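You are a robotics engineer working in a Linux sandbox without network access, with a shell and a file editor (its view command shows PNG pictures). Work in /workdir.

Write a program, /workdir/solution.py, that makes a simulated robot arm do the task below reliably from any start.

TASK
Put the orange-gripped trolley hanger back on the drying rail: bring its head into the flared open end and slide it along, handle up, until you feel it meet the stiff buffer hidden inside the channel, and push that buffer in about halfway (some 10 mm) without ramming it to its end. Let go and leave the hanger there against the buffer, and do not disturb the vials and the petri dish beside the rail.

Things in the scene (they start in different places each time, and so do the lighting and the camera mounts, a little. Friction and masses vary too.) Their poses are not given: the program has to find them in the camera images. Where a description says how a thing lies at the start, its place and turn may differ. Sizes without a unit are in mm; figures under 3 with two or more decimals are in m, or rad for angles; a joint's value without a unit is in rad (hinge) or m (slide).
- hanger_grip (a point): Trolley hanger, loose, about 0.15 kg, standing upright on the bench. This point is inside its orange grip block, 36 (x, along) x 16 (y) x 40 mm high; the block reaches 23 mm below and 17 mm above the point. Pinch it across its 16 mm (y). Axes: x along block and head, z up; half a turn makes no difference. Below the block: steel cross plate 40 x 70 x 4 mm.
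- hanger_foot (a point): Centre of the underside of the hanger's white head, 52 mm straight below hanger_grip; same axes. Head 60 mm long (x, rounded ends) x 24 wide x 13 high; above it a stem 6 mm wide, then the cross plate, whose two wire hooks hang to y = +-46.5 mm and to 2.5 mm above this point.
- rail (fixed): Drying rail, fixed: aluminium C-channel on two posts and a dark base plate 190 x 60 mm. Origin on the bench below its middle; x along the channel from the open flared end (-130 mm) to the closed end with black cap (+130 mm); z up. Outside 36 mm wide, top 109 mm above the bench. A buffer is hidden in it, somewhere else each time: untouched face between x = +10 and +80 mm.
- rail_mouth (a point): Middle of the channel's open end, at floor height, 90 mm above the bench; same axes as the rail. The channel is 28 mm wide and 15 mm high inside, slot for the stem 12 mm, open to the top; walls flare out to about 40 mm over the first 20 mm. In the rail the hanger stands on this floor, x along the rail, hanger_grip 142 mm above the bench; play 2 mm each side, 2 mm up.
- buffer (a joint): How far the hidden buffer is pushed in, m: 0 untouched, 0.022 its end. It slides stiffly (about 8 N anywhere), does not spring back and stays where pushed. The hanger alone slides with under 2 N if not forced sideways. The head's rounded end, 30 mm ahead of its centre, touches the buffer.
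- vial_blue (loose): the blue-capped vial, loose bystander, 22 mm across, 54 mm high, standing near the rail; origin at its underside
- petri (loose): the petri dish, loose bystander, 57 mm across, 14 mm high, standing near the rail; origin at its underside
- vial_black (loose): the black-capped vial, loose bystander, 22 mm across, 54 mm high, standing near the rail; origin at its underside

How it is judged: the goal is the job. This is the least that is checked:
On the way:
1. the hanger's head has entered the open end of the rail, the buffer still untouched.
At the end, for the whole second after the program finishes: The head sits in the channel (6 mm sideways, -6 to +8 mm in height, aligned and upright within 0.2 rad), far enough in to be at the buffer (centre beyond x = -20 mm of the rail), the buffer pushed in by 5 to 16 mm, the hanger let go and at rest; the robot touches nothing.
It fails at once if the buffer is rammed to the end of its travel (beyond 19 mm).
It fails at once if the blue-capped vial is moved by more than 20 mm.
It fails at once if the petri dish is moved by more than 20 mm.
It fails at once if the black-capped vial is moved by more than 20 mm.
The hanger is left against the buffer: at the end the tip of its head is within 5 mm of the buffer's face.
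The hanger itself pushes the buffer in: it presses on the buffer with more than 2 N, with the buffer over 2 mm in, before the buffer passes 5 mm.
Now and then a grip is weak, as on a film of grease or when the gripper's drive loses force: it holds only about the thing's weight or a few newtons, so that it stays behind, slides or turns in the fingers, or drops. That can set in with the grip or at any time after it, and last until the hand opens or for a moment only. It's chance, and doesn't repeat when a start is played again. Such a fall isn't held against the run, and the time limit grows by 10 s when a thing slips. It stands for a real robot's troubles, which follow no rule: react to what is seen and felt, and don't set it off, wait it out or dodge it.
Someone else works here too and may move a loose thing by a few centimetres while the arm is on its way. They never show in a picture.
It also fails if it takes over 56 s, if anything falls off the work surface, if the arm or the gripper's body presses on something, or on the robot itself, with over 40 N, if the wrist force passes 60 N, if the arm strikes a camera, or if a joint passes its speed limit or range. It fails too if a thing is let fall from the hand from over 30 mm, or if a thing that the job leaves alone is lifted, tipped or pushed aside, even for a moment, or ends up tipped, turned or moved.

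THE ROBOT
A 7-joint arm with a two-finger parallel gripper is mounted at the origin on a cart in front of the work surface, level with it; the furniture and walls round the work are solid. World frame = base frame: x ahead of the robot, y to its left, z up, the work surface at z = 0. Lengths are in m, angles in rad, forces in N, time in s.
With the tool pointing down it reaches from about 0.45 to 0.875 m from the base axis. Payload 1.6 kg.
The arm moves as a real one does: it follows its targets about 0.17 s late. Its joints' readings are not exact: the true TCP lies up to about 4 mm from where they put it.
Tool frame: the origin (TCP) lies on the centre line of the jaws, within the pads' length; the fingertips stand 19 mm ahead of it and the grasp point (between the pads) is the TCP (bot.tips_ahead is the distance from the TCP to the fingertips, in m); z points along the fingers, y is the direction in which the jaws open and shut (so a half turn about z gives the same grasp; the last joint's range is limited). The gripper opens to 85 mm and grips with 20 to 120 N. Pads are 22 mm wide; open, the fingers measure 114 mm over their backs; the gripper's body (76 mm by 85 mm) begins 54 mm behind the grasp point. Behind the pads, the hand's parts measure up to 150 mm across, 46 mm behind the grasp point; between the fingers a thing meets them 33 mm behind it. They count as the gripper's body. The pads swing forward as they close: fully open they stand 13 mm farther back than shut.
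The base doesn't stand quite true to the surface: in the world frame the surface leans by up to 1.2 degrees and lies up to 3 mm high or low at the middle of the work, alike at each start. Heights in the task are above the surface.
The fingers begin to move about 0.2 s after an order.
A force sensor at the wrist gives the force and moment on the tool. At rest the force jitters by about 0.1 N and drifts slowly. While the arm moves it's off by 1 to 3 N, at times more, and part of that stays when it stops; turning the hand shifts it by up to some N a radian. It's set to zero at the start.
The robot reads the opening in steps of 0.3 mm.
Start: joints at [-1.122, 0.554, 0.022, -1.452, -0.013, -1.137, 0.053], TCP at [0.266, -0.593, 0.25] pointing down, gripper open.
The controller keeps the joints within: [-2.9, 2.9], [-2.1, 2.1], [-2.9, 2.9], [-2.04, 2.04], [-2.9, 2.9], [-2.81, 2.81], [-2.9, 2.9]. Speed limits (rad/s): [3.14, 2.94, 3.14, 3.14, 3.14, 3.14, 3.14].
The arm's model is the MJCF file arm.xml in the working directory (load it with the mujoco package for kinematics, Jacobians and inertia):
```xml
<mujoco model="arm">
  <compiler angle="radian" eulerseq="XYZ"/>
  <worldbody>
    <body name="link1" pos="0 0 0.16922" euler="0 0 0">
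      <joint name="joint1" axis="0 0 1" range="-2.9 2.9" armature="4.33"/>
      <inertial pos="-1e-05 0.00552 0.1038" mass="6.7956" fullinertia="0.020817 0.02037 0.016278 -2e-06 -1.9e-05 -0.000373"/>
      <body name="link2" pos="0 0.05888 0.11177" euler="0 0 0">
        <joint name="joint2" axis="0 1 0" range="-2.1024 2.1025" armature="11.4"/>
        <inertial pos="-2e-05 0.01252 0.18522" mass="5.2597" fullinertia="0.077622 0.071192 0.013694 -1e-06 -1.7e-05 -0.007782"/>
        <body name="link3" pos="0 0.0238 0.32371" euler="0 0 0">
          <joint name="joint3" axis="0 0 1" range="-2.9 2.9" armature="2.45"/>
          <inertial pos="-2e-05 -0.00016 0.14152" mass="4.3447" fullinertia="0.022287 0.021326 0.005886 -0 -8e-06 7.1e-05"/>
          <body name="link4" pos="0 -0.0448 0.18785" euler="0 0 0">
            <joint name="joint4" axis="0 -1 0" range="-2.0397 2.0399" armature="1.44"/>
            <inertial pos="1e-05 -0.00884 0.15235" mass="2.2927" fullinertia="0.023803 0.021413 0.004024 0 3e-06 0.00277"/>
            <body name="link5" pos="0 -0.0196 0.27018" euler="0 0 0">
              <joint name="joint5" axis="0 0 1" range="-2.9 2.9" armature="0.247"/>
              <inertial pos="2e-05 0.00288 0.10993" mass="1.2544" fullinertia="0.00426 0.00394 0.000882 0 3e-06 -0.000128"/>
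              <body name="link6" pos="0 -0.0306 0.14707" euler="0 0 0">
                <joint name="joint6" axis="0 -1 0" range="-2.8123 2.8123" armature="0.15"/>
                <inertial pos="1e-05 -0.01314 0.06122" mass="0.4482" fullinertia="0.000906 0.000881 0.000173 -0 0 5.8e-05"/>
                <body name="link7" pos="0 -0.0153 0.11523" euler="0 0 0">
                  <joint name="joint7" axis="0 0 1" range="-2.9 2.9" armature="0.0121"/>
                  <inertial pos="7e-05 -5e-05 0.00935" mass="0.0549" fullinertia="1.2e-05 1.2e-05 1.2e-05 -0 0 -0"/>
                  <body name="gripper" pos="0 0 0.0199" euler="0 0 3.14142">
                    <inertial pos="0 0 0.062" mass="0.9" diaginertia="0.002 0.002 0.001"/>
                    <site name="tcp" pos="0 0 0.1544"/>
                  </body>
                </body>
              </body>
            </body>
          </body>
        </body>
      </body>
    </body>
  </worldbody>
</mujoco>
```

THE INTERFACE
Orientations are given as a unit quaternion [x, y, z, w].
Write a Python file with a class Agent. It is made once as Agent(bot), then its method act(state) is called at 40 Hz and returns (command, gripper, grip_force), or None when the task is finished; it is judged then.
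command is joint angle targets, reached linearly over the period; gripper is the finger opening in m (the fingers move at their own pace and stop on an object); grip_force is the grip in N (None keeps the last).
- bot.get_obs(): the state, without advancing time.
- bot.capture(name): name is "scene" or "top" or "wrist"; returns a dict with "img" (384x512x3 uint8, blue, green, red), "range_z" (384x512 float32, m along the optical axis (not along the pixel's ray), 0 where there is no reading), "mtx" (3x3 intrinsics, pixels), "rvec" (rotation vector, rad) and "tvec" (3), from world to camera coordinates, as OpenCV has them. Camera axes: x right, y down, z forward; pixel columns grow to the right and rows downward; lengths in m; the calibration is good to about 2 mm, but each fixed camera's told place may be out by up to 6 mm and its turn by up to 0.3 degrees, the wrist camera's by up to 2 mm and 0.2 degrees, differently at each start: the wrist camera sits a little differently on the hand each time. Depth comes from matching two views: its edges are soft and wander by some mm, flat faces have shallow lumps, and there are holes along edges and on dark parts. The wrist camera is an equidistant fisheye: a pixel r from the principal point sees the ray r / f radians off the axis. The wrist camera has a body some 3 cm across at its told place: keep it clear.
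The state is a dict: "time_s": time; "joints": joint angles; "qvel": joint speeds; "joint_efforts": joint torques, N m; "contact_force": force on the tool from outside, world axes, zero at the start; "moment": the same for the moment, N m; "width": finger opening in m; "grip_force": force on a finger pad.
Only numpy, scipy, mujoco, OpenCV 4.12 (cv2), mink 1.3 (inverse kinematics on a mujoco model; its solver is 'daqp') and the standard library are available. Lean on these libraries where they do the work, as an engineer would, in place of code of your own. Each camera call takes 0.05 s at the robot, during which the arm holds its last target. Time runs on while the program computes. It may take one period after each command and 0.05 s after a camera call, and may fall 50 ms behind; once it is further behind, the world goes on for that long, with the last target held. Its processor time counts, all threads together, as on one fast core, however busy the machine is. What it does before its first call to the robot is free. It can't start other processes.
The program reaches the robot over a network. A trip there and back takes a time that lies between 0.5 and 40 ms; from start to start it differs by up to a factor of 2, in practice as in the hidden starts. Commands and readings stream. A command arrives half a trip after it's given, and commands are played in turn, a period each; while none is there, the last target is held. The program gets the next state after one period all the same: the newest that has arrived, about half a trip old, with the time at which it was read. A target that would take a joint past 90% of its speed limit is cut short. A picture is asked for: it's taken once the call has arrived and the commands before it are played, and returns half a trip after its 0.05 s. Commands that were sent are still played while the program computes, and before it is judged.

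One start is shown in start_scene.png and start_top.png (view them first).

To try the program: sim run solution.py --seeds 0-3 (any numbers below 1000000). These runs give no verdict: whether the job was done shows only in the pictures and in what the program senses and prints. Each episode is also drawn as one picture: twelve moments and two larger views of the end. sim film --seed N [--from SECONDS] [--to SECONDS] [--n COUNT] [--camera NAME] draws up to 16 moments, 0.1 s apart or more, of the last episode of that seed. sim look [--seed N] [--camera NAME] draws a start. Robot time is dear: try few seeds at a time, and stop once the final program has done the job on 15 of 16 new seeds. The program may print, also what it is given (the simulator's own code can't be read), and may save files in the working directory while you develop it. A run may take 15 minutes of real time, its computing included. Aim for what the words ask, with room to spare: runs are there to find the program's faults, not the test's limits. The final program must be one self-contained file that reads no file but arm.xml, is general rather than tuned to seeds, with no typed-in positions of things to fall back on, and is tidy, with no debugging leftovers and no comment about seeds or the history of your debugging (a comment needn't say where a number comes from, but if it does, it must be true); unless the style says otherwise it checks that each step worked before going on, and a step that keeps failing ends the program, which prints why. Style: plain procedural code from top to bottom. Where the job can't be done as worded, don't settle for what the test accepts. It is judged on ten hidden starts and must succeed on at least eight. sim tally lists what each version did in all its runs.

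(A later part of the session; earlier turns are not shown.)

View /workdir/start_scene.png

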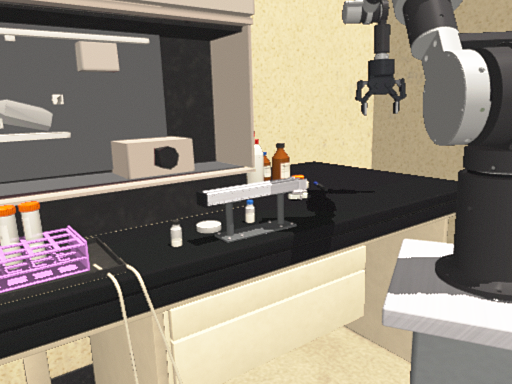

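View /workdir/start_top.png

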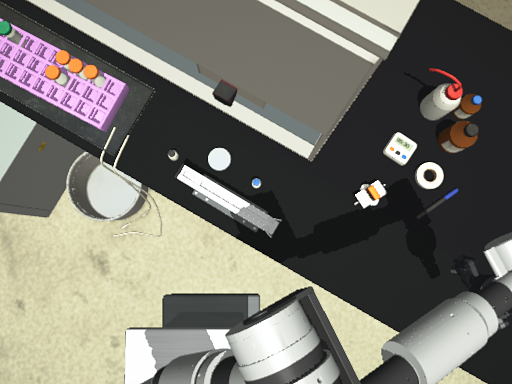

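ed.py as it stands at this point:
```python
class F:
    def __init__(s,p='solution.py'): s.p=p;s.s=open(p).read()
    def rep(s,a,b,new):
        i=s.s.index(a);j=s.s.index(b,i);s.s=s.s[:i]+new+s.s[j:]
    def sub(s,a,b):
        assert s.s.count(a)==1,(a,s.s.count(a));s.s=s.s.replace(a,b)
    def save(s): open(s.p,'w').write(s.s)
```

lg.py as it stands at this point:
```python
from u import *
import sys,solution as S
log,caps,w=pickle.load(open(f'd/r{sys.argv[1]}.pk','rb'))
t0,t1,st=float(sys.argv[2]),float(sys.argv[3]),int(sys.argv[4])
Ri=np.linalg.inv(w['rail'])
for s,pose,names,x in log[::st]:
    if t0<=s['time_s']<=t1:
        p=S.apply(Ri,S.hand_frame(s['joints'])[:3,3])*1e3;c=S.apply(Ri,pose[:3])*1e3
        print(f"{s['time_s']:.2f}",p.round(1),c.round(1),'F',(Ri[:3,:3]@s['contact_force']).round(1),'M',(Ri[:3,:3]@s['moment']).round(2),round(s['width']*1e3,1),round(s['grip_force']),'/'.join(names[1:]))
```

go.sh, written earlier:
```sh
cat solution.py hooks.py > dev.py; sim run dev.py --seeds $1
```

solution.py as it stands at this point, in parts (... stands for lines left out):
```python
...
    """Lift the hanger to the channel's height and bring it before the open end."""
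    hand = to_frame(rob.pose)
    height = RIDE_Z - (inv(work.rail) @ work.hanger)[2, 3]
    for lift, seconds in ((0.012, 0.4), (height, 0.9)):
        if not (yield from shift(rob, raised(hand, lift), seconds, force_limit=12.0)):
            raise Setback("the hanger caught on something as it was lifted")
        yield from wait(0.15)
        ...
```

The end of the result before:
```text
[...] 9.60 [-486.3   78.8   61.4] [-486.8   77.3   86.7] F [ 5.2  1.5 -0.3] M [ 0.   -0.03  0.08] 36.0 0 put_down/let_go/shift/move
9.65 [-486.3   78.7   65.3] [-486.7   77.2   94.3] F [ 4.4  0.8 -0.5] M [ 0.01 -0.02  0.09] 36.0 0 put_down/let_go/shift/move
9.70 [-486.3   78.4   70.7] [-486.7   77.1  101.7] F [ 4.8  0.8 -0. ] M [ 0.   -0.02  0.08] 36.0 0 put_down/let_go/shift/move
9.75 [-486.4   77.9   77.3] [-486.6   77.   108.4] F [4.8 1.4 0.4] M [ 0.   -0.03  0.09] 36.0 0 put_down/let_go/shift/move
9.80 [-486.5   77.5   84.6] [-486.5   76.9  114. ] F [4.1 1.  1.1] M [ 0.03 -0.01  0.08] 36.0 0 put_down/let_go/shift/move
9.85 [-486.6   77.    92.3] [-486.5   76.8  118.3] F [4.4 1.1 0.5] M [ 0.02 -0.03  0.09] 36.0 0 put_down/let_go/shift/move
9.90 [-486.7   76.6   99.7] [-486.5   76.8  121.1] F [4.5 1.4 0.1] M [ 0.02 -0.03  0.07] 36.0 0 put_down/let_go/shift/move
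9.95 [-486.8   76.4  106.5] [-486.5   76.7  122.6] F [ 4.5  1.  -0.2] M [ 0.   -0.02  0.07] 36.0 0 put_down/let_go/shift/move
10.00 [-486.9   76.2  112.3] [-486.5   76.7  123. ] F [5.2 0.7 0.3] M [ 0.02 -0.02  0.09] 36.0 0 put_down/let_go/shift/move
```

```bash
cd /workdir; python - <<'E'
from ed import F
f=F()
f.sub("""    for lift, seconds in ((0.012, 0.4), (height, 0.9)):
        if not (yield from shift(rob, raised(hand, lift), seconds, force_limit=12.0)):""","""    # The closing pads press the hanger on the bench, so the force changes much as it comes free.
    for lift, seconds, force_limit in ((0.012, 0.4, 40.0), (height, 0.9, 12.0)):
        if not (yield from shift(rob, raised(hand, lift), seconds, force_limit)):""")
f.save()
E
sh go.sh 1; python lg.py 14571 11 40 3
```

```text
seed 1: ran (44.57 s, 0.31 s of it while the program computed)
  peaks (forces smoothed over 0.04 s; joint_speed as a share of its limit): {'wrist_N': 16.91, 'joint_speed': 0.58}
  printed:
      8.5 s: grasped the hanger
     16.5 s: the head is in the channel
     20.5 s: met the buffer with the hanger at x = -0.4 mm
     22.6 s: the hanger doesn't advance
     27.6 s: grasped the hanger
     29.0 s: the hanger doesn't advance
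     34.0 s: grasped the hanger
     35.4 s: the hanger doesn't advance
     40.4 s: grasped the hanger
     41.8 s: the hanger doesn't advance
     43.2 s: giving up: too many setbacks
    log 14571
seed 1 drawn, picture: /workdir/pics/film_20_1.png
1 run
11.05 [-448.7   68.4  147.3] [-396.    55.5  147.3] F [ 3.8  2.3 -0.2] M [0.01 0.02 0.07] 14.6 87 carry_to_mouth/travel/move
11.12 [-432.5   64.3  147.4] [-373.    49.8  147.4] F [ 4.3  1.4 -1.7] M [0.02 0.03 0.06] 14.6 87 carry_to_mouth/travel/move
11.20 [-413.7   59.5  147.6] [-348.8   43.7  147.4] F [ 4.3  2.2 -0.7] M [0.02 0.03 0.08] 14.6 87 carry_to_mouth/travel/move
11.28 [-392.6   54.1  147.7] [-324.1   37.6  147.4] F [ 5.3  1.8 -1.1] M [0.03 0.01 0.07] 14.6 87 carry_to_mouth/travel/move
11.35 [-369.8   48.3  147.8] [-299.7   31.5  147.4] F [ 6.   1.7 -1.5] M [0.02 0.01 0.08] 14.6 87 carry_to_mouth/travel/move
11.43 [-345.9   42.2  147.9] [-276.2   25.7  147.5] F [ 4.6  1.9 -2.6] M [ 0.01 -0.03  0.07] 14.6 87 carry_to_mouth/travel/move
11.50 [-321.6   36.2  148. ] [-254.3   20.2  147.5] F [ 4.5  2.4 -1.7] M [ 0.01 -0.03  0.07] 14.6 87 carry_to_mouth/travel/move
11.57 [-297.5   30.2  148.1] [-234.6   15.3  147.5] F [ 4.7  2.6 -1.2] M [ 0.01 -0.03  0.07] 14.6 87 carry_to_mouth/travel/move
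11.65 [-274.4   25.1  147.9] [-217.7   11.1  147.5] F [ 4.   2.5 -1.5] M [ 0.04 -0.04  0.07] 14.6 87 carry_to_mouth/travel/move
11.72 [-252.9   19.9  148.3] [-203.8    7.7  147.5] F [ 4.   2.4 -0.9] M [ 0.01 -0.05  0.08] 14.6 87 carry_to_mouth/travel/move
11.80 [-233.7   15.1  148.6] [-193.1    5.   147.6] F [ 6.   2.3 -1.2] M [ 0.01 -0.07  0.06] 14.6 87 carry_to_mouth/travel/move
11.88 [-217.    11.2  148.6] [-185.7    3.2  147.6] F [ 5.4  3.3 -0.5] M [ 0.02 -0.07  0.05] 14.6 87 carry_to_mouth/travel/move
11.95 [-203.4    8.   148.5] [-181.1    2.   147.6] F [ 5.3  2.  -0.8] M [ 0.02 -0.07  0.06] 14.6 87 carry_to_mouth/travel/move
12.03 [-193.1    5.6  148.4] [-179.     1.5  147.6] F [ 5.3  1.7 -1.1] M [ 0.02 -0.09  0.08] 14.6 87 carry_to_mouth/travel/move
12.10 [-186.1    3.7  148.2] [-178.5    1.4  147.6] F [ 6.   2.2 -2.2] M [ 0.01 -0.06  0.07] 14.6 87 carry_to_mouth/travel/move
12.18 [-181.9    2.5  148. ] [-178.5    1.4  147.6] F [ 5.4  3.  -1.4] M [ 0.01 -0.05  0.07] 14.6 87 carry_to_mouth/travel/wait
12.25 [-180.     2.   147.7] [-178.5    1.4  147.6] F [ 5.3  3.  -1.2] M [ 0.01 -0.05  0.07] 14.6 87 carry_to_mouth/travel/wait
12.32 [-179.4    1.7  147.6] [-178.5    1.4  147.6] F [ 4.9  2.8 -1.1] M [ 0.02 -0.04  0.07] 14.6 87 carry_to_mouth/travel/wait
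12.40 [-179.3    1.6  147.6] [-178.5    1.4  147.6] F [ 4.5  2.9 -0.9] M [ 0.01 -0.02  0.07] 14.6 87 enter_rail/line_up/shift/move
12.56 [-179.1    1.5  147.6] [-178.     1.2  147.6] F [ 4.7  2.9 -0.9] M [ 0.02 -0.01  0.08] 14.6 87 enter_rail/line_up/shift/move
12.63 [-179.     1.4  147.6] [-176.6    0.9  147.5] F [ 4.8  3.2 -0.5] M [ 0.02 -0.03  0.07] 14.6 87 enter_rail/line_up/shift/move
12.71 [-178.7    1.4  147.6] [-174.5    0.3  147.5] F [ 4.6  3.1 -0.5] M [ 0.02 -0.01  0.08] 14.6 87 enter_rail/line_up/shift/move
12.78 [-178.     1.1  147.6] [-172.3   -0.3  147.5] F [ 4.6  3.5 -1. ] M [ 0.04 -0.01  0.07] 14.6 87 enter_rail/line_up/shift/move
12.86 [-176.7    0.7  147.6] [-170.9   -0.7  147.5] F [ 4.7  3.1 -1.2] M [0.02 0.01 0.06] 14.6 87 enter_rail/line_up/shift/move
12.93 [-174.5    0.3  147.6] [-170.4   -0.8  147.5] F [ 5.2  2.6 -1.1] M [ 0.02 -0.02  0.09] 14.6 87 enter_rail/line_up/shift/move
13.01 [-172.6   -0.1  147.5] [-170.4   -0.8  147.5] F [ 4.1  2.7 -0.8] M [ 0.02 -0.03  0.07] 14.6 87 enter_rail/wait
13.08 [-171.3   -0.4  147.5] [-170.4   -0.8  147.5] F [ 5.2  3.1 -1.2] M [ 0.02 -0.03  0.08] 14.6 87 enter_rail/wait
13.16 [-170.8   -0.5  147.5] [-170.4   -0.8  147.5] F [ 4.6  3.2 -1.1] M [ 0.03 -0.02  0.06] 14.6 87 enter_rail/wait
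13.32 [-170.5   -0.6  147.5] [-170.2   -0.8  147.5] F [ 4.9  2.9 -1.2] M [ 0.   -0.02  0.06] 14.6 87 enter_rail/line_up/shift/move
13.40 [-170.5   -0.7  147.5] [-169.2   -0.8  147.5] F [ 4.6  3.  -1. ] M [ 0.03 -0.01  0.08] 14.6 87 enter_rail/line_up/shift/move
13.47 [-170.5   -0.7  147.5] [-167.    -0.7  147.5] F [ 4.5  3.1 -1. ] M [ 0.02 -0.01  0.07] 14.6 87 enter_rail/line_up/shift/move
13.55 [-170.    -0.7  147.5] [-163.6   -0.6  147.5] F [ 4.8  2.9 -1.1] M [ 0.03 -0.02  0.07] 14.6 87 enter_rail/line_up/shift/move
13.62 [-168.5   -0.7  147.5] [-159.4   -0.5  147.5] F [ 4.5  2.7 -1.4] M [0.01 0.01 0.05] 14.6 87 enter_rail/line_up/shift/move
13.70 [-165.8   -0.7  147.4] [-155.1   -0.3  147.5] F [ 4.6  3.  -2. ] M [0.03 0.   0.08] 14.6 87 enter_rail/line_up/shift/move
13.78 [-162.5   -0.7  147.5] [-151.2   -0.2  147.5] F [ 4.7  2.4 -1.5] M [0.02 0.   0.06] 14.6 87 enter_rail/line_up/shift/move
13.85 [-158.5   -0.7  147.5] [-148.1   -0.1  147.4] F [ 5.2  2.9 -2. ] M [0.01 0.   0.08] 14.6 87 enter_rail/line_up/shift/move
13.93 [-154.4   -0.7  147.5] [-146.3   -0.1  147.4] F [ 5.   3.1 -1.6] M [ 0.01 -0.02  0.06] 14.6 87 enter_rail/line_up/shift/move
14.00 [-150.7   -0.6  147.5] [-145.6   -0.1  147.4] F [ 4.8  2.7 -1.2] M [ 0.02 -0.02  0.06] 14.6 87 enter_rail/line_up/shift/move
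14.07 [-147.8   -0.5  147.5] [-145.6   -0.1  147.4] F [ 5.3  2.9 -1.1] M [ 0.03 -0.04  0.09] 14.6 87 enter_rail/wait
14.15 [-146.2   -0.4  147.6] [-145.6   -0.1  147.4] F [ 5.1  2.6 -1.2] M [ 0.02 -0.04  0.07] 14.6 87 enter_rail/wait
14.22 [-145.6   -0.4  147.6] [-145.6   -0.1  147.4] F [ 5.1  2.8 -1.1] M [ 0.03 -0.03  0.07] 14.6 87 enter_rail/wait
14.38 [-145.5   -0.4  147.6] [-145.5   -0.   147.4] F [ 4.8  3.  -1.2] M [ 0.02 -0.03  0.08] 14.6 87 enter_rail/line_up/shift/move
14.46 [-145.5   -0.4  147.6] [-145.5    0.   147.5] F [ 4.9  3.  -1.5] M [ 0.03 -0.02  0.07] 14.6 87 enter_rail/line_up/shift/move
14.53 [-145.5   -0.4  147.6] [-145.5    0.1  147.5] F [ 5.   3.1 -1.3] M [ 0.02 -0.02  0.07] 14.6 87 enter_rail/line_up/shift/move
14.61 [-145.2   -0.4  147.5] [-144.7    0.1  147.5] F [ 5.1  2.8 -1.2] M [ 0.03 -0.01  0.07] 14.6 87 enter_rail/glide
14.68 [-144.5   -0.1  147.4] [-142.8    0.1  147.5] F [ 5.1  3.  -1.3] M [ 0.02 -0.04  0.08] 14.6 87 enter_rail/glide
14.76 [-144.2   -0.   147.3] [-140.     0.1  147.5] F [ 5.2  2.9 -1.3] M [ 0.02 -0.02  0.06] 14.6 87 enter_rail/glide
14.83 [-144.     0.1  147.3] [-137.     0.1  147.5] F [ 4.7  2.9 -1.2] M [0.03 0.01 0.08] 14.6 87 enter_rail/glide
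14.91 [-142.8    0.3  147.3] [-134.     0.1  147.5] F [ 4.6  3.3 -1. ] M [ 0.04 -0.01  0.06] 14.6 87 enter_rail/glide
14.98 [-140.4    0.1  147.4] [-131.     0.1  147.5] F [ 2.5 -0.5 -1.1] M [-0.69  0.44 -0.01] 14.6 87 enter_rail/glide
15.06 [-137.5   -0.6  147.8] [-128.     0.   147.5] F [ 4.6  0.  -0.9] M [-0.53  0.1   0.01] 14.6 88 enter_rail/glide
15.13 [-134.1   -0.6  147.8] [-125.     0.   147.5] F [ 3.8 -0.2 -0.9] M [-0.71  0.12 -0.01] 14.6 88 enter_rail/glide
15.21 [-130.8   -0.6  147.7] [-122.     0.   147.5] F [ 3.7  0.  -1.8] M [-0.68  0.14  0.01] 14.6 88 enter_rail/glide
15.28 [-127.6   -0.6  147.6] [-119.     0.   147.5] F [ 4.3 -0.2 -1.7] M [-0.76  0.18  0.03] 14.6 88 enter_rail/glide
15.36 [-124.5   -0.6  147.6] [-116.     0.   147.5] F [ 3.6 -1.3 -1.1] M [-0.83  0.18  0.  ] 14.6 88 enter_rail/glide
15.43 [-121.4   -0.6  147.6] [-113.    -0.   147.5] F [ 3.6 -1.2 -0.6] M [-0.9   0.18  0.02] 14.6 88 enter_rail/glide
15.51 [-118.4   -0.5  147.6] [-110.    -0.   147.5] F [ 4.  -1.5 -1.4] M [-0.96  0.22  0.05] 14.6 87 enter_rail/glide
15.58 [-115.4   -0.5  147.6] [-107.    -0.1  147.5] F [ 3.1 -1.3 -1.7] M [-1.02  0.23  0.07] 14.6 87 enter_rail/glide
15.66 [-112.4   -0.5  147.6] [-104.    -0.1  147.5] F [ 3.8 -1.5 -1.5] M [-1.08  0.24  0.07] 14.6 87 enter_rail/glide
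15.73 [-109.4   -0.5  147.6] [-101.    -0.1  147.5] F [ 4.1 -1.7 -1.7] M [-1.1   0.24  0.1 ] 14.6 88 enter_rail/glide
15.81 [-106.3   -0.5  147.5] [-98.   -0.1 147.5] F [ 3.9 -2.1 -1.8] M [-1.09  0.24  0.09] 14.6 88 enter_rail/glide
15.88 [-103.3   -0.4  147.5] [-95.   -0.2 147.5] F [ 3.5 -1.6 -1.3] M [-1.07  0.23  0.1 ] 14.6 88 enter_rail/glide
15.96 [-100.3   -0.4  147.5] [-92.   -0.2 147.5] F [ 3.5 -1.7 -1. ] M [-1.06  0.23  0.12] 14.6 88 enter_rail/glide
16.03 [-97.3  -0.4 147.5] [-89.   -0.2 147.5] F [ 3.1 -1.3 -1.2] M [-1.07  0.22  0.15] 14.6 88 enter_rail/glide
16.11 [-94.2  -0.4 147.5] [-86.6  -0.2 147.5] F [ 2.8 -1.8 -1.4] M [-1.09  0.24  0.14] 14.6 88 enter_rail/glide
16.18 [-91.2  -0.4 147.5] [-85.5  -0.3 147.5] F [ 3.9 -1.2 -1.3] M [-1.07  0.23  0.19] 14.6 88 enter_rail/glide
16.26 [-88.6  -0.3 147.5] [-85.5  -0.3 147.5] F [ 4.1 -1.7 -1.3] M [-1.07  0.21  0.18] 14.6 88 enter_rail/glide
16.33 [-86.6  -0.3 147.4] [-85.5  -0.3 147.5] F [ 4.  -1.9 -1.3] M [-1.08  0.2   0.17] 14.6 88 enter_rail/glide
16.41 [-85.7  -0.3 147.4] [-85.5  -0.3 147.5] F [ 3.5 -1.8 -1.4] M [-1.08  0.2   0.17] 14.6 88 enter_rail/glide
16.66 [-85.4  -0.3 147.4] [-85.1  -0.4 147.5] F [ 3.9 -1.7 -1.7] M [-1.07  0.19  0.17] 14.6 88 feel_for_buffer/glide
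16.73 [-85.4  -0.3 147.4] [-83.6  -0.4 147.5] F [ 3.7 -1.8 -1.6] M [-1.06  0.17  0.18] 14.6 88 feel_for_buffer/glide
16.81 [-85.4  -0.3 147.4] [-81.   -0.4 147.5] F [ 3.7 -1.5 -1.6] M [-1.05  0.19  0.17] 14.6 88 feel_for_buffer/glide
16.88 [-84.8  -0.3 147.5] [-77.3  -0.4 147.5] F [ 3.4 -1.6 -1.4] M [-1.01  0.22  0.18] 14.6 88 feel_for_buffer/glide
16.96 [-83.1  -0.3 147.5] [-73.6  -0.5 147.5] F [ 3.5 -1.4 -1. ] M [-0.96  0.21  0.19] 14.6 88 feel_for_buffer/glide
17.03 [-80.3  -0.3 147.5] [-69.8  -0.5 147.5] F [ 3.7 -1.5 -1.1] M [-0.93  0.19  0.15] 14.6 88 feel_for_buffer/glide
17.11 [-76.9  -0.2 147.4] [-66.1  -0.5 147.5] F [ 4.  -0.8 -1.4] M [-0.85  0.19  0.17] 14.6 88 feel_for_buffer/glide
17.18 [-73.2  -0.2 147.4] [-62.3  -0.5 147.5] F [ 4.5 -0.5 -1.6] M [-0.81  0.17  0.14] 14.6 88 feel_for_buffer/glide
17.26 [-69.4  -0.1 147.4] [-58.6  -0.5 147.5] F [ 3.4 -0.3 -1.6] M [-0.73  0.16  0.16] 14.6 88 feel_for_buffer/glide
17.33 [-65.7  -0.1 147.3] [-54.8  -0.5 147.5] F [ 3.7 -0.  -2.3] M [-0.7   0.14  0.15] 14.6 88 feel_for_buffer/glide
17.41 [-62.   -0.1 147.3] [-51.1  -0.5 147.5] F [ 3.7  0.4 -1.6] M [-0.6   0.12  0.13] 14.6 88 feel_for_buffer/glide
17.48 [-58.2  -0.  147.3] [-47.3  -0.5 147.5] F [ 4.5  0.2 -1.5] M [-0.53  0.11  0.13] 14.6 88 feel_for_buffer/glide
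17.56 [-54.5  -0.  147.3] [-43.6  -0.5 147.5] F [ 4.7  1.2 -1.6] M [-0.43  0.1   0.13] 14.6 88 feel_for_buffer/glide
17.63 [-50.8   0.  147.3] [-39.8  -0.5 147.5] F [ 4.4  1.6 -1.5] M [-0.36  0.05  0.11] 14.6 88 feel_for_buffer/glide
17.71 [-47.1   0.  147.3] [-36.1  -0.5 147.5] F [ 5.3  1.8 -1.8] M [-0.25  0.04  0.1 ] 14.6 88 feel_for_buffer/glide
17.78 [-43.3   0.1 147.3] [-32.5  -0.5 147.5] F [ 5.2  2.1 -1.2] M [-0.17 -0.    0.1 ] 14.6 88 feel_for_buffer/glide
17.86 [-39.6   0.1 147.3] [-29.9  -0.5 147.5] F [ 5.2  1.9 -0.8] M [-0.07 -0.01  0.08] 14.6 88 feel_for_buffer/glide
17.93 [-35.9   0.1 147.2] [-28.5  -0.5 147.5] F [ 5.5  3.3 -1.2] M [ 0.02 -0.03  0.07] 14.6 88 feel_for_buffer/glide
18.01 [-32.7   0.  147.3] [-28.5  -0.5 147.5] F [ 5.   3.2 -1.5] M [ 0.03 -0.04  0.08] 14.6 88 feel_for_buffer/glide
18.08 [-30.3  -0.1 147.3] [-28.5  -0.5 147.5] F [ 5.1  2.8 -1.3] M [ 0.02 -0.04  0.07] 14.6 88 feel_for_buffer/glide
18.16 [-29.2  -0.2 147.3] [-28.5  -0.5 147.5] F [ 4.6  2.7 -1.1] M [ 0.02 -0.04  0.06] 14.6 88 feel_for_buffer/glide
18.23 [-28.8  -0.3 147.4] [-28.3  -0.5 147.5] F [ 4.4  2.8 -1. ] M [ 0.02 -0.03  0.06] 14.6 88 feel_for_buffer/glide
18.39 [-28.8  -0.5 147.4] [-27.2  -0.5 147.5] F [ 4.4  2.6 -1.2] M [ 0.02 -0.03  0.08] 14.6 88 feel_for_buffer/glide
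18.47 [-28.8  -0.5 147.5] [-25.7  -0.5 147.5] F [ 4.1  2.8 -0.8] M [ 0.   -0.    0.05] 14.6 88 feel_for_buffer/glide
18.54 [-28.2  -0.6 147.5] [-24.2  -0.5 147.5] F [ 4.4  3.1 -0.9] M [ 0.04 -0.    0.06] 14.6 88 feel_for_buffer/glide
18.62 [-27.1  -0.6 147.5] [-22.7  -0.5 147.5] F [ 4.8  2.8 -1.3] M [ 0.03 -0.01  0.06] 14.6 88 feel_for_buffer/glide
18.69 [-25.7  -0.6 147.5] [-21.2  -0.5 147.5] F [ 4.6  2.5 -1.1] M [ 0.02 -0.02  0.06] 14.6 88 feel_for_buffer/glide
18.77 [-24.2  -0.6 147.5] [-19.7  -0.5 147.5] F [ 5.   2.9 -1.3] M [ 0.02 -0.02  0.07] 14.6 88 feel_for_buffer/glide
18.93 [-21.   -0.6 147.4] [-18.2  -0.5 147.5] F [ 4.7  2.8 -1. ] M [ 0.02 -0.03  0.07] 14.6 88 feel_for_buffer/glide
19.00 [-19.9  -0.5 147.4] [-16.7  -0.5 147.5] F [ 4.6  2.8 -1.3] M [ 0.02 -0.03  0.09] 14.6 88 feel_for_buffer/glide
19.07 [-19.   -0.5 147.4] [-15.2  -0.5 147.5] F [ 4.1  2.8 -1.5] M [0.02 0.01 0.07] 14.6 88 feel_for_buffer/glide
19.15 [-17.9  -0.5 147.5] [-13.7  -0.5 147.5] F [ 4.1  2.9 -1.6] M [ 0.03 -0.01  0.06] 14.6 88 feel_for_buffer/glide
19.23 [-16.5  -0.6 147.5] [-12.2  -0.5 147.5] F [ 4.5  2.7 -1.2] M [ 0.   -0.03  0.06] 14.6 88 feel_for_buffer/glide
19.30 [-15.1  -0.6 147.5] [-10.7  -0.5 147.5] F [ 4.6  2.8 -1.7] M [ 0.03 -0.01  0.05] 14.6 88 feel_for_buffer/glide
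19.47 [-11.7  -0.5 147.5] [ -9.2  -0.5 147.5] F [ 4.4  2.9 -1.3] M [ 0.01 -0.02  0.06] 14.6 88 feel_for_buffer/glide
19.54 [-10.7  -0.5 147.4] [ -7.7  -0.5 147.5] F [ 4.2  2.9 -1.4] M [ 0.01 -0.01  0.06] 14.6 88 feel_for_buffer/glide
19.62 [-10.   -0.5 147.4] [ -6.2  -0.5 147.5] F [ 4.5  3.2 -1.2] M [ 0.03 -0.01  0.07] 14.6 88 feel_for_buffer/glide
19.69 [ -8.9  -0.5 147.5] [ -4.7  -0.5 147.5] F [ 4.2  3.4 -1. ] M [ 0.03 -0.01  0.09] 14.6 88 feel_for_buffer/glide
19.77 [ -7.5  -0.6 147.5] [ -3.2  -0.5 147.5] F [ 4.3  2.9 -1.6] M [ 0.04 -0.02  0.09] 14.6 88 feel_for_buffer/glide
19.84 [ -6.1  -0.6 147.5] [ -1.7  -0.5 147.5] F [ 4.3  2.9 -1.4] M [ 0.03 -0.02  0.06] 14.6 88 feel_for_buffer/glide
20.00 [ -2.9  -0.5 147.4] [ -0.2  -0.5 147.5] F [ 4.9  3.  -1.4] M [ 0.03 -0.01  0.08] 14.6 88 feel_for_buffer/glide
20.07 [ -1.8  -0.5 147.4] [  1.3  -0.5 147.5] F [ 4.5  3.3 -1.4] M [ 0.03 -0.01  0.07] 14.6 88 feel_for_buffer/glide
20.15 [ -1.2  -0.5 147.4] [  2.8  -0.5 147.5] F [ 2.4  3.  -1. ] M [-0.03  0.48  0.07] 14.6 88 feel_for_buffer/glide
20.23 [ -0.9  -0.5 147.5] [ -0.9  -0.5 147.5] F [-1.7  2.4  0.4] M [-0.14  1.45  0.05] 14.6 88 feel_for_buffer/wait
20.30 [ -0.4  -0.5 147.5] [ -0.9  -0.5 147.5] F [-3.6  2.5  0.1] M [-0.13  1.77  0.08] 14.6 88 feel_for_buffer/wait
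20.38 [ -0.1  -0.5 147.5] [ -0.9  -0.5 147.5] F [-2.5  2.5 -0.2] M [-0.1   1.58  0.07] 14.6 88 feel_for_buffer/wait
20.45 [ -0.2  -0.5 147.5] [ -0.9  -0.5 147.5] F [ 0.3  2.4 -2.1] M [-0.05  1.04  0.08] 14.6 88 feel_for_buffer/wait
20.70 [ -0.5  -0.6 147.2] [ -0.2  -0.5 147.5] F [ 1.8  2.8 -0.4] M [0.01 0.61 0.07] 14.6 88 push_buffer/glide
20.77 [ -0.5  -0.5 147.1] [  0.7  -0.5 147.5] F [ 2.2  3.  -0.6] M [0.04 0.48 0.06] 14.6 88 push_buffer/glide
20.85 [ -0.5  -0.5 147.1] [  1.6  -0.5 147.5] F [ 1.9  3.  -0.6] M [0.02 0.52 0.07] 14.6 88 push_buffer/glide
< truncated lines 137-235 >
29.12 [  8.   -0.8 146.6] [  9.8  -0.6 146.7] F [-0.6  1.2  4.5] M [-0.28  1.05  0.03] 14.6 88 put_down/let_go
29.20 [  8.   -0.8 146.6] [  9.8  -0.6 146.7] F [-0.7  1.1  4.6] M [-0.29  1.06  0.03] 14.6 88 put_down/let_go
29.27 [  8.3  -0.6 146.4] [  9.8  -0.6 146.7] F [ 4.5  3.2 -0.2] M [ 0.04 -0.02  0.07] 22.9 0 put_down/let_go
29.35 [  8.8  -0.5 146.3] [  9.8  -0.6 146.8] F [4.6 2.9 0.1] M [ 0.01 -0.03  0.07] 34.3 0 put_down/let_go/shift/move
29.43 [  9.2  -0.4 146.3] [  9.8  -0.6 148.6] F [4.7 3.1 0.1] M [ 0.02 -0.03  0.06] 36.0 0 put_down/let_go/shift/move
29.50 [  9.6  -0.3 146.4] [  9.9  -0.7 153.4] F [5.  3.  0.1] M [ 0.03 -0.02  0.08] 36.0 0 put_down/let_go/shift/move
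29.57 [  9.6  -0.2 146.7] [  9.9  -0.8 161.3] F [ 5.   2.6 -0.1] M [ 0.03 -0.03  0.07] 36.0 0 put_down/let_go/shift/move
29.65 [  9.7   0.1 148.7] [ 10.   -1.  171.6] F [ 4.7  2.9 -0.7] M [ 0.03 -0.04  0.08] 36.0 0 put_down/let_go/shift/move
29.73 [  9.8   0.1 154. ] [ 10.1  -1.2 183. ] F [ 5.2  3.1 -0.7] M [ 0.01 -0.02  0.09] 36.0 0 put_down/let_go/shift/move
29.80 [ 10.   -0.4 162.6] [ 10.2  -1.3 193.8] F [ 4.6  3.2 -1.1] M [ 0.02 -0.01  0.09] 36.0 0 put_down/let_go/shift/move
29.88 [ 10.2  -0.9 173.4] [ 10.3  -1.5 202.6] F [5.2 3.3 0.1] M [ 0.02 -0.03  0.07] 36.0 0 put_down/let_go/shift/move
29.95 [ 10.5  -1.4 184.7] [ 10.4  -1.5 208.5] F [ 5.2  2.1 -0.4] M [ 0.04 -0.02  0.08] 36.0 0 put_down/let_go/shift/move
30.02 [ 10.7  -1.8 195.1] [ 10.4  -1.6 211.2] F [4.6 2.6 0.3] M [ 0.03 -0.02  0.07] 36.0 0 put_down/let_go/shift/move
30.10 [ 10.8  -1.9 203.2] [ 10.4  -1.6 211.7] F [5.3 3.4 0.3] M [ 0.04 -0.03  0.06] 36.0 0 put_down/let_go/shift/move
30.18 [ 10.8  -1.9 208.3] [ 10.4  -1.6 211.7] F [5.2 3.3 0.3] M [ 0.01 -0.02  0.08] 36.0 0 put_down/let_go/wait
30.25 [ 10.7  -1.8 210.5] [ 10.4  -1.6 211.7] F [5.4 3.1 0.3] M [ 0.02 -0.02  0.05] 36.0 0 put_down/let_go/wait
30.32 [ 10.6  -1.5 211. ] [ 10.4  -1.6 211.7] F [ 5.2  3.1 -0.4] M [ 0.04 -0.02  0.06] 36.0 0 pick_up/travel/move
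30.40 [ 10.6  -1.4 211.1] [ 10.3  -1.6 211.6] F [ 5.5  2.9 -0.3] M [ 0.03 -0.03  0.09] 36.0 0 pick_up/travel/move
30.48 [ 10.6  -1.3 211.2] [ 10.   -1.7 211.5] F [ 5.6  2.8 -0. ] M [ 0.03 -0.03  0.09] 36.0 0 pick_up/travel/move
30.55 [ 10.6  -1.4 211.2] [  9.6  -1.9 211.4] F [ 5.5  2.9 -0.1] M [ 0.04 -0.01  0.08] 36.0 0 pick_up/travel/move
30.62 [ 10.6  -1.4 211.3] [  9.2  -2.  211.2] F [ 5.3  2.8 -0.2] M [ 0.04 -0.04  0.07] 36.0 0 pick_up/travel/move
30.70 [ 10.6  -1.4 211.3] [  9.   -2.1 211.2] F [ 5.5  3.  -0.3] M [ 0.03 -0.03  0.1 ] 36.0 0 pick_up/travel/move
30.77 [ 10.4  -1.5 211.3] [  8.9  -2.2 211.1] F [ 5.2  3.5 -0.1] M [ 0.03 -0.03  0.07] 36.0 0 pick_up/travel/move
30.85 [ 10.   -1.7 211.4] [  8.9  -2.2 211.1] F [5.  2.9 0.1] M [ 0.04 -0.03  0.07] 36.0 0 pick_up/travel/wait
30.93 [  9.8  -1.9 211.4] [  8.9  -2.2 211.1] F [ 5.1  2.6 -0.1] M [ 0.02 -0.04  0.07] 36.0 0 pick_up/travel/wait
31.00 [  9.5  -2.  211.5] [  8.9  -2.2 211.1] F [ 4.9  2.7 -0. ] M [ 0.04 -0.03  0.08] 36.0 0 pick_up/travel/wait
31.07 [  9.3  -2.1 211.5] [  8.9  -2.2 211.1] F [ 5.1  2.8 -0.2] M [ 0.03 -0.02  0.07] 36.0 0 pick_up/travel/move
31.24 [  9.1  -2.2 211.5] [  8.8  -2.1 209.8] F [ 4.9  3.  -0.1] M [ 0.05 -0.04  0.06] 36.0 0 pick_up/travel/move
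31.32 [  9.1  -2.2 211.4] [  8.6  -2.  205.8] F [5.1 3.  0. ] M [ 0.04 -0.02  0.07] 36.0 0 pick_up/travel/move
31.39 [  9.   -2.2 211.1] [  8.3  -1.8 199.7] F [4.9 3.4 0.3] M [ 0.05 -0.02  0.06] 36.0 0 pick_up/travel/move
31.47 [  9.1  -3.  209.3] [  8.1  -1.6 193.7] F [5.1 3.  0.8] M [-0.   -0.05  0.07] 36.0 0 pick_up/travel/move
31.54 [  8.7  -2.9 205. ] [  7.9  -1.5 189.7] F [5.1 2.7 0.2] M [ 0.03 -0.04  0.07] 36.0 0 pick_up/travel/move
31.62 [  8.2  -2.3 199.2] [  7.8  -1.5 188.4] F [ 5.2  3.  -0.3] M [ 0.01 -0.05  0.07] 36.0 0 pick_up/travel/move
31.69 [  7.9  -1.7 193.6] [  7.8  -1.5 188.3] F [ 4.4  3.3 -0.9] M [ 0.04 -0.02  0.06] 36.0 0 pick_up/travel/wait
31.77 [  7.7  -1.3 190. ] [  7.8  -1.5 188.3] F [ 4.6  2.7 -0.5] M [ 0.03 -0.02  0.05] 36.0 0 pick_up/travel/wait
31.84 [  7.7  -1.4 188.6] [  7.8  -1.5 188.3] F [4.8 3.1 0.2] M [ 0.02 -0.04  0.08] 36.0 0 pick_up/travel/wait
31.92 [  7.8  -1.5 188.4] [  7.8  -1.5 188.3] F [5.1 3.1 0. ] M [ 0.03 -0.04  0.07] 36.0 0 pick_up/shift/move
32.08 [  7.9  -1.5 188.2] [  7.8  -1.5 187.9] F [5.1 3.2 0.1] M [ 0.03 -0.04  0.09] 36.0 0 pick_up/shift/move
32.15 [  7.9  -1.5 188.2] [  7.8  -1.5 186.1] F [4.9 3.2 0.1] M [ 0.03 -0.04  0.06] 36.0 0 pick_up/shift/move
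32.23 [  7.9  -1.6 188.1] [  7.8  -1.4 182.6] F [4.8 3.2 0.1] M [ 0.02 -0.04  0.07] 36.0 0 pick_up/shift/move
32.30 [  8.   -1.7 187.6] [  7.8  -1.4 177.7] F [4.8 3.1 0.5] M [ 0.03 -0.03  0.08] 36.0 0 pick_up/shift/move
32.38 [  8.   -1.8 185.8] [  7.7  -1.3 171.6] F [5.6 3.1 0.4] M [ 0.04 -0.04  0.08] 36.0 0 pick_up/shift/move
32.45 [  8.   -1.7 182. ] [  7.7  -1.2 165. ] F [5.2 3.4 0.5] M [ 0.03 -0.04  0.08] 36.0 0 pick_up/shift/move
32.52 [  7.9  -1.5 176.7] [  7.7  -1.1 158.7] F [4.8 2.8 0.3] M [ 0.03 -0.03  0.08] 36.0 0 pick_up/shift/move
32.60 [  7.8  -1.3 170.5] [  7.6  -1.  153.3] F [ 4.5  2.7 -0.1] M [ 0.03 -0.03  0.08] 36.0 0 pick_up/shift/move
32.67 [  7.7  -1.1 163.9] [  7.6  -1.  149.3] F [4.8 3.  0.2] M [ 0.04 -0.03  0.07] 36.0 0 pick_up/shift/move
32.75 [  7.6  -0.9 157.8] [  7.6  -1.  147. ] F [4.4 3.3 0.6] M [ 0.03 -0.03  0.07] 36.0 0 pick_up/shift/move
32.83 [  7.6  -0.7 152.8] [  7.6  -1.  146.1] F [ 5.   2.7 -0.4] M [ 0.02 -0.03  0.08] 36.0 0 pick_up/shift/move
32.90 [  7.5  -0.7 149.2] [  7.6  -1.  146.1] F [5.3 2.8 0.2] M [ 0.04 -0.04  0.07] 36.0 0 pick_up/wait
32.98 [  7.4  -0.8 147.2] [  7.6  -1.  146.1] F [4.9 3.2 0.5] M [ 0.02 -0.05  0.05] 36.0 0 pick_up/wait
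33.05 [  7.4  -0.9 146.5] [  7.6  -1.  146.1] F [4.7 3.1 0.4] M [ 0.03 -0.03  0.07] 36.0 0 pick_up/wait
33.21 [  7.5  -1.1 146.4] [  7.6  -1.  146.1] F [4.8 3.1 0.3] M [ 0.03 -0.05  0.08] 36.0 0 pick_up/wait
33.28 [  7.4  -1.2 146.3] [  7.6  -1.  146.1] F [4.7 3.1 0.2] M [ 0.04 -0.02  0.06] 36.0 0 pick_up/wait
33.36 [  7.4  -1.1 146.3] [  7.6  -1.  146.1] F [4.8 3.3 0.5] M [ 0.03 -0.04  0.09] 36.0 0 pick_up/wait
33.43 [  7.4  -1.1 146.3] [  7.6  -1.  146.1] F [4.7 3.2 0.3] M [ 0.03 -0.03  0.08] 34.6 0 pick_up/wait
33.51 [  7.4  -1.1 146.3] [  7.6  -1.  146.1] F [4.7 3.2 0.2] M [ 0.03 -0.04  0.09] 24.0 0 pick_up/wait
33.58 [  7.4  -1.4 146.4] [  7.6  -1.  146.1] F [5.6 1.9 6.7] M [-0.17 -0.14  0.07] 14.6 88 pick_up/wait
33.66 [  7.4  -1.4 146.4] [  7.6  -1.  146.1] F [ 4.9  3.4 10.5] M [ 0.16 -0.04  0.04] 14.6 89 pick_up/wait
33.73 [  7.5  -1.4 146.4] [  7.6  -1.  146.1] F [4.8 3.3 9.8] M [ 0.11 -0.06  0.05] 14.6 89 pick_up/wait
33.81 [  7.4  -1.4 146.4] [  7.6  -1.  146.1] F [4.8 3.  9.6] M [ 0.08 -0.08  0.04] 14.6 89 pick_up/wait
33.88 [  7.4  -1.4 146.4] [  7.6  -1.  146.1] F [4.7 3.4 9.5] M [ 0.1  -0.08  0.04] 14.6 89 pick_up/wait
33.96 [  7.4  -1.4 146.4] [  7.6  -1.  146.1] F [4.9 3.1 9.7] M [ 0.09 -0.06  0.05] 14.6 89 pick_up/wait
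34.21 [  7.4  -1.4 146.4] [  8.3  -1.  146.1] F [4.9 3.2 9.8] M [ 0.1  -0.07  0.04] 14.6 89 push_buffer/glide
34.28 [  7.4  -1.4 146.4] [  9.2  -1.  146.2] F [4.9 3.2 9.6] M [ 0.1  -0.06  0.02] 14.6 89 push_buffer/glide
34.36 [  7.5  -1.4 146.4] [  9.7  -1.  146.3] F [3.6 2.8 8.5] M [-0.02  0.1   0.03] 14.6 89 push_buffer/glide
34.43 [  7.6  -1.3 146.5] [  9.7  -1.  146.3] F [2.9 2.4 6.1] M [-0.08  0.22  0.08] 14.6 88 push_buffer/glide
34.51 [  7.8  -1.2 146.5] [  9.7  -1.  146.4] F [1.6 2.4 4.8] M [-0.1   0.52  0.05] 14.6 88 push_buffer/glide
34.58 [  7.8  -1.2 146.5] [  9.7  -1.  146.4] F [1.1 2.7 5.7] M [-0.06  0.6   0.09] 14.6 88 push_buffer/glide
34.75 [  7.9  -1.2 146.5] [  9.9  -1.  146.4] F [0.7 2.3 4.6] M [-0.16  0.72  0.05] 14.6 88 push_buffer/glide
34.83 [  7.9  -1.2 146.5] [  9.9  -1.  146.4] F [-0.4  2.   4.8] M [-0.2   0.94  0.03] 14.6 88 push_buffer/glide
34.90 [  8.   -1.2 146.5] [  9.9  -1.  146.5] F [-1.3  1.9  5.5] M [-0.2   1.15  0.05] 14.6 88 push_buffer/glide
34.98 [  8.   -1.2 146.5] [  9.9  -1.  146.5] F [-1.4  1.9  5.6] M [-0.21  1.19  0.05] 14.6 88 push_buffer/glide
35.13 [  8.   -1.2 146.5] [ 10.   -1.  146.5] F [-1.4  2.   5. ] M [-0.22  1.17  0.05] 14.6 88 push_buffer/glide
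35.21 [  8.   -1.2 146.6] [ 10.   -1.  146.6] F [-1.6  2.   4.9] M [-0.24  1.2   0.04] 14.6 88 push_buffer/glide
35.28 [  8.   -1.2 146.6] [ 10.   -1.  146.6] F [-1.8  1.7  4.7] M [-0.27  1.26  0.02] 14.6 88 push_buffer/glide
35.36 [  8.   -1.2 146.6] [ 10.   -1.  146.6] F [-1.8  1.6  4.6] M [-0.29  1.26  0.04] 14.6 88 push_buffer/glide
35.43 [  8.   -1.2 146.6] [ 10.   -1.  146.6] F [-1.9  1.7  4.5] M [-0.28  1.27  0.04] 14.6 88 put_down/let_go
35.51 [  8.   -1.2 146.6] [ 10.   -1.  146.6] F [-1.9  1.7  4.3] M [-0.3   1.28  0.04] 14.6 88 put_down/let_go
35.58 [  8.   -1.2 146.6] [ 10.   -1.  146.6] F [-1.8  1.6  4.3] M [-0.31  1.29  0.04] 14.6 88 put_down/let_go
35.66 [  8.4  -1.1 146.5] [ 10.   -1.  146.6] F [5.5 2.6 0.6] M [-0.02 -0.09  0.08] 19.4 0 put_down/let_go
35.73 [  9.   -0.8 146.3] [ 10.   -1.  146.6] F [4.6 3.3 0.2] M [ 0.04 -0.02  0.07] 30.3 0 put_down/let_go/shift/move
35.81 [  9.6  -0.6 146.2] [ 10.   -1.  147.6] F [5.  3.  0.5] M [ 0.03 -0.04  0.08] 36.0 0 put_down/let_go/shift/move
35.88 [  9.9  -0.7 146.2] [ 10.   -1.  151.4] F [5.1 3.1 0.2] M [ 0.02 -0.03  0.07] 36.0 0 put_down/let_go/shift/move
35.96 [ 10.   -0.6 146.4] [ 10.1  -1.1 158.3] F [4.7 3.1 0.7] M [ 0.03 -0.03  0.07] 36.0 0 put_down/let_go/shift/move
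36.03 [ 10.   -0.3 147.6] [ 10.2  -1.3 167.9] F [ 4.8  3.3 -0.3] M [ 0.03 -0.02  0.07] 36.0 0 put_down/let_go/shift/move
36.11 [ 10.   -0.2 151.7] [ 10.3  -1.5 179.1] F [ 4.1  3.1 -0.9] M [ 0.02 -0.03  0.07] 36.0 0 put_down/let_go/shift/move
36.18 [ 10.2  -0.5 159.4] [ 10.4  -1.6 190.3] F [ 4.7  3.4 -0. ] M [ 0.04 -0.05  0.07] 36.0 0 put_down/let_go/shift/move
36.26 [ 10.5  -1.1 169.6] [ 10.5  -1.8 199.9] F [5.  3.2 0.2] M [ 0.03 -0.03  0.06] 36.0 0 put_down/let_go/shift/move
36.33 [ 10.7  -1.6 180.9] [ 10.6  -1.9 206.8] F [ 4.5  2.7 -0.5] M [ 0.03 -0.02  0.05] 36.0 0 put_down/let_go/shift/move
36.41 [ 10.9  -2.  191.8] [ 10.6  -1.9 210.6] F [4.1 1.9 0.4] M [ 0.03 -0.04  0.08] 36.0 0 put_down/let_go/shift/move
36.48 [ 11.   -2.2 200.7] [ 10.6  -2.  211.6] F [4.7 2.7 0.2] M [ 0.02 -0.02  0.08] 36.0 0 put_down/let_go/shift/move
36.56 [ 11.1  -2.3 206.8] [ 10.6  -2.  211.6] F [5.2 2.9 0.1] M [ 0.04 -0.03  0.08] 36.0 0 put_down/let_go/wait
36.63 [ 11.   -2.2 210. ] [ 10.6  -2.  211.6] F [4.8 3.3 0.4] M [ 0.03 -0.04  0.07] 36.0 0 put_down/let_go/wait
36.71 [ 11.   -1.9 210.9] [ 10.6  -2.  211.6] F [4.6 2.8 0.4] M [ 0.03 -0.01  0.08] 36.0 0 put_down/let_go/wait
36.78 [ 10.9  -1.7 211. ] [ 10.6  -2.  211.6] F [ 4.8  2.8 -0. ] M [ 0.02 -0.03  0.07] 36.0 0 pick_up/travel/move
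36.86 [ 10.9  -1.7 211.1] [ 10.3  -2.  211.5] F [ 4.6  2.8 -0.1] M [ 0.03 -0.03  0.07] 36.0 0 pick_up/travel/move
36.93 [ 10.9  -1.7 211.2] [  9.8  -2.1 211.4] F [4.8 2.9 0.1] M [ 0.02 -0.04  0.07] 36.0 0 pick_up/travel/move
37.01 [ 10.9  -1.7 211.2] [  9.3  -2.2 211.3] F [4.5 2.9 0.3] M [ 0.03 -0.03  0.07] 36.0 0 pick_up/travel/move
37.08 [ 10.8  -1.6 211.4] [  8.9  -2.3 211.2] F [4.7 3.  0.3] M [ 0.05 -0.04  0.08] 36.0 0 pick_up/travel/move
37.16 [ 10.4  -1.8 211.6] [  8.7  -2.3 211.1] F [ 4.9  3.  -0. ] M [ 0.01 -0.03  0.06] 36.0 0 pick_up/travel/move
37.23 [  9.9  -2.1 211.8] [  8.7  -2.3 211.1] F [ 4.7  3.1 -0. ] M [ 0.04 -0.02  0.07] 36.0 0 pick_up/travel/wait
37.31 [  9.5  -2.2 211.7] [  8.7  -2.3 211.1] F [ 5.2  2.7 -0.2] M [ 0.01 -0.02  0.07] 36.0 0 pick_up/travel/wait
37.38 [  9.3  -2.2 211.5] [  8.7  -2.3 211.1] F [ 5.3  2.7 -0.3] M [ 0.03 -0.02  0.07] 36.0 0 pick_up/travel/wait
37.46 [  9.1  -2.2 211.3] [  8.7  -2.3 211.1] F [5.1 2.6 0. ] M [ 0.04 -0.03  0.07] 36.0 0 pick_up/travel/wait
37.62 [  8.8  -2.3 211.2] [  8.7  -2.3 210.5] F [ 5.1  2.7 -0.1] M [ 0.03 -0.02  0.07] 36.0 0 pick_up/travel/move
37.69 [  8.8  -2.3 211.1] [  8.5  -2.2 207.4] F [ 4.9  2.6 -0.2] M [ 0.01 -0.04  0.09] 36.0 0 pick_up/travel/move
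37.77 [  8.7  -2.3 211. ] [  8.3  -2.1 201.8] F [ 4.8  2.8 -0.1] M [ 0.01 -0.02  0.07] 36.0 0 pick_up/travel/move
37.84 [  8.7  -2.9 210.1] [  8.   -2.  195.5] F [5.  2.8 0.7] M [ 0.01 -0.03  0.07] 36.0 0 pick_up/travel/move
37.92 [  8.5  -3.4 206.8] [  7.7  -1.9 190.7] F [5.  2.8 0.6] M [ 0.02 -0.04  0.07] 36.0 0 pick_up/travel/move
37.99 [  8.3  -2.7 201.2] [  7.6  -1.8 188.5] F [ 4.9  3.  -0.4] M [ 0.03 -0.03  0.05] 36.0 0 pick_up/travel/move
38.07 [  7.8  -2.1 195.3] [  7.6  -1.8 188.3] F [ 5.1  3.5 -0.6] M [ 0.04 -0.03  0.1 ] 36.0 0 pick_up/travel/wait
38.14 [  7.5  -1.7 190.8] [  7.6  -1.8 188.3] F [4.8 3.4 0.1] M [ 0.02 -0.02  0.08] 36.0 0 pick_up/travel/wait
38.22 [  7.4  -1.7 188.8] [  7.6  -1.8 188.3] F [ 4.9  2.6 -0.4] M [ 0.02 -0.02  0.06] 36.0 0 pick_up/travel/wait
38.29 [  7.5  -1.8 188.4] [  7.6  -1.8 188.3] F [4.9 2.1 0. ] M [ 0.03 -0.03  0.06] 36.0 0 pick_up/travel/wait
38.46 [  7.7  -1.9 188.2] [  7.6  -1.8 188.1] F [4.8 2.3 0.1] M [ 0.01 -0.04  0.06] 36.0 0 pick_up/shift/move
38.53 [  7.7  -1.8 188.2] [  7.6  -1.8 186.8] F [4.8 2.3 0. ] M [ 0.02 -0.03  0.08] 36.0 0 pick_up/shift/move
38.61 [  7.7  -1.8 188.1] [  7.6  -1.7 183.9] F [4.8 2.3 0. ] M [ 0.03 -0.02  0.06] 36.0 0 pick_up/shift/move
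38.68 [  7.7  -1.9 187.9] [  7.6  -1.6 179.5] F [5.  2.5 0.3] M [ 0.02 -0.02  0.06] 36.0 0 pick_up/shift/move
38.76 [  7.7  -2.  186.6] [  7.6  -1.5 173.7] F [4.9 2.5 1.1] M [ 0.03 -0.02  0.07] 36.0 0 pick_up/shift/move
38.83 [  7.7  -2.  183.4] [  7.6  -1.4 167.2] F [4.7 2.7 0.5] M [-0.   -0.03  0.06] 36.0 0 pick_up/shift/move
38.91 [  7.4  -1.9 178.6] [  7.6  -1.3 160.7] F [4.9 3.  0.2] M [ 0.02 -0.03  0.07] 36.0 0 pick_up/shift/move
38.98 [  6.9  -1.8 172.6] [  7.6  -1.2 155. ] F [4.8 3.  0.1] M [ 0.02 -0.03  0.07] 36.0 0 pick_up/shift/move
39.06 [  6.8  -1.6 166.1] [  7.6  -1.1 150.5] F [ 5.2  3.5 -0.6] M [ 0.04 -0.03  0.07] 36.0 0 pick_up/shift/move
39.13 [  6.9  -1.3 159.8] [  7.6  -1.1 147.6] F [ 4.9  3.3 -0.3] M [ 0.03 -0.03  0.09] 36.0 0 pick_up/shift/move
39.21 [  7.1  -1.1 154.4] [  7.6  -1.1 146.3] F [ 5.2  3.3 -0.1] M [ 0.04 -0.04  0.08] 36.0 0 pick_up/shift/move
39.28 [  7.3  -0.9 150.3] [  7.6  -1.1 146.1] F [ 4.7  3.2 -0.2] M [ 0.03 -0.03  0.07] 36.0 0 pick_up/shift/move
39.36 [  7.4  -0.9 147.8] [  7.6  -1.1 146.1] F [ 5.1  3.1 -0.3] M [ 0.02 -0.03  0.06] 36.0 0 pick_up/wait
39.43 [  7.6  -0.9 146.7] [  7.6  -1.1 146.1] F [5. 3. 0.] M [ 0.03 -0.03  0.08] 36.0 0 pick_up/wait
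39.51 [  7.7  -1.1 146.5] [  7.6  -1.1 146.1] F [4.7 3.  0.2] M [ 0.01 -0.02  0.07] 36.0 0 pick_up/wait
39.67 [  7.7  -1.1 146.4] [  7.6  -1.1 146.1] F [5.1 3.1 0.3] M [ 0.02 -0.05  0.08] 36.0 0 pick_up/wait
39.74 [  7.7  -1.1 146.4] [  7.6  -1.1 146.1] F [4.9 3.1 0.2] M [ 0.01 -0.04  0.08] 36.0 0 pick_up/wait
39.82 [  7.7  -1.1 146.4] [  7.6  -1.1 146.1] F [4.9 3.3 0.3] M [ 0.02 -0.02  0.08] 36.0 0 pick_up/wait
39.89 [  7.7  -1.1 146.4] [  7.6  -1.1 146.1] F [5.2 3.2 0.2] M [ 0.03 -0.04  0.08] 27.7 0 pick_up/wait
39.97 [  7.7  -1.1 146.3] [  7.6  -1.1 146.1] F [5.1 2.8 0.4] M [ 0.11 -0.05  0.07] 16.6 1 pick_up/wait
```

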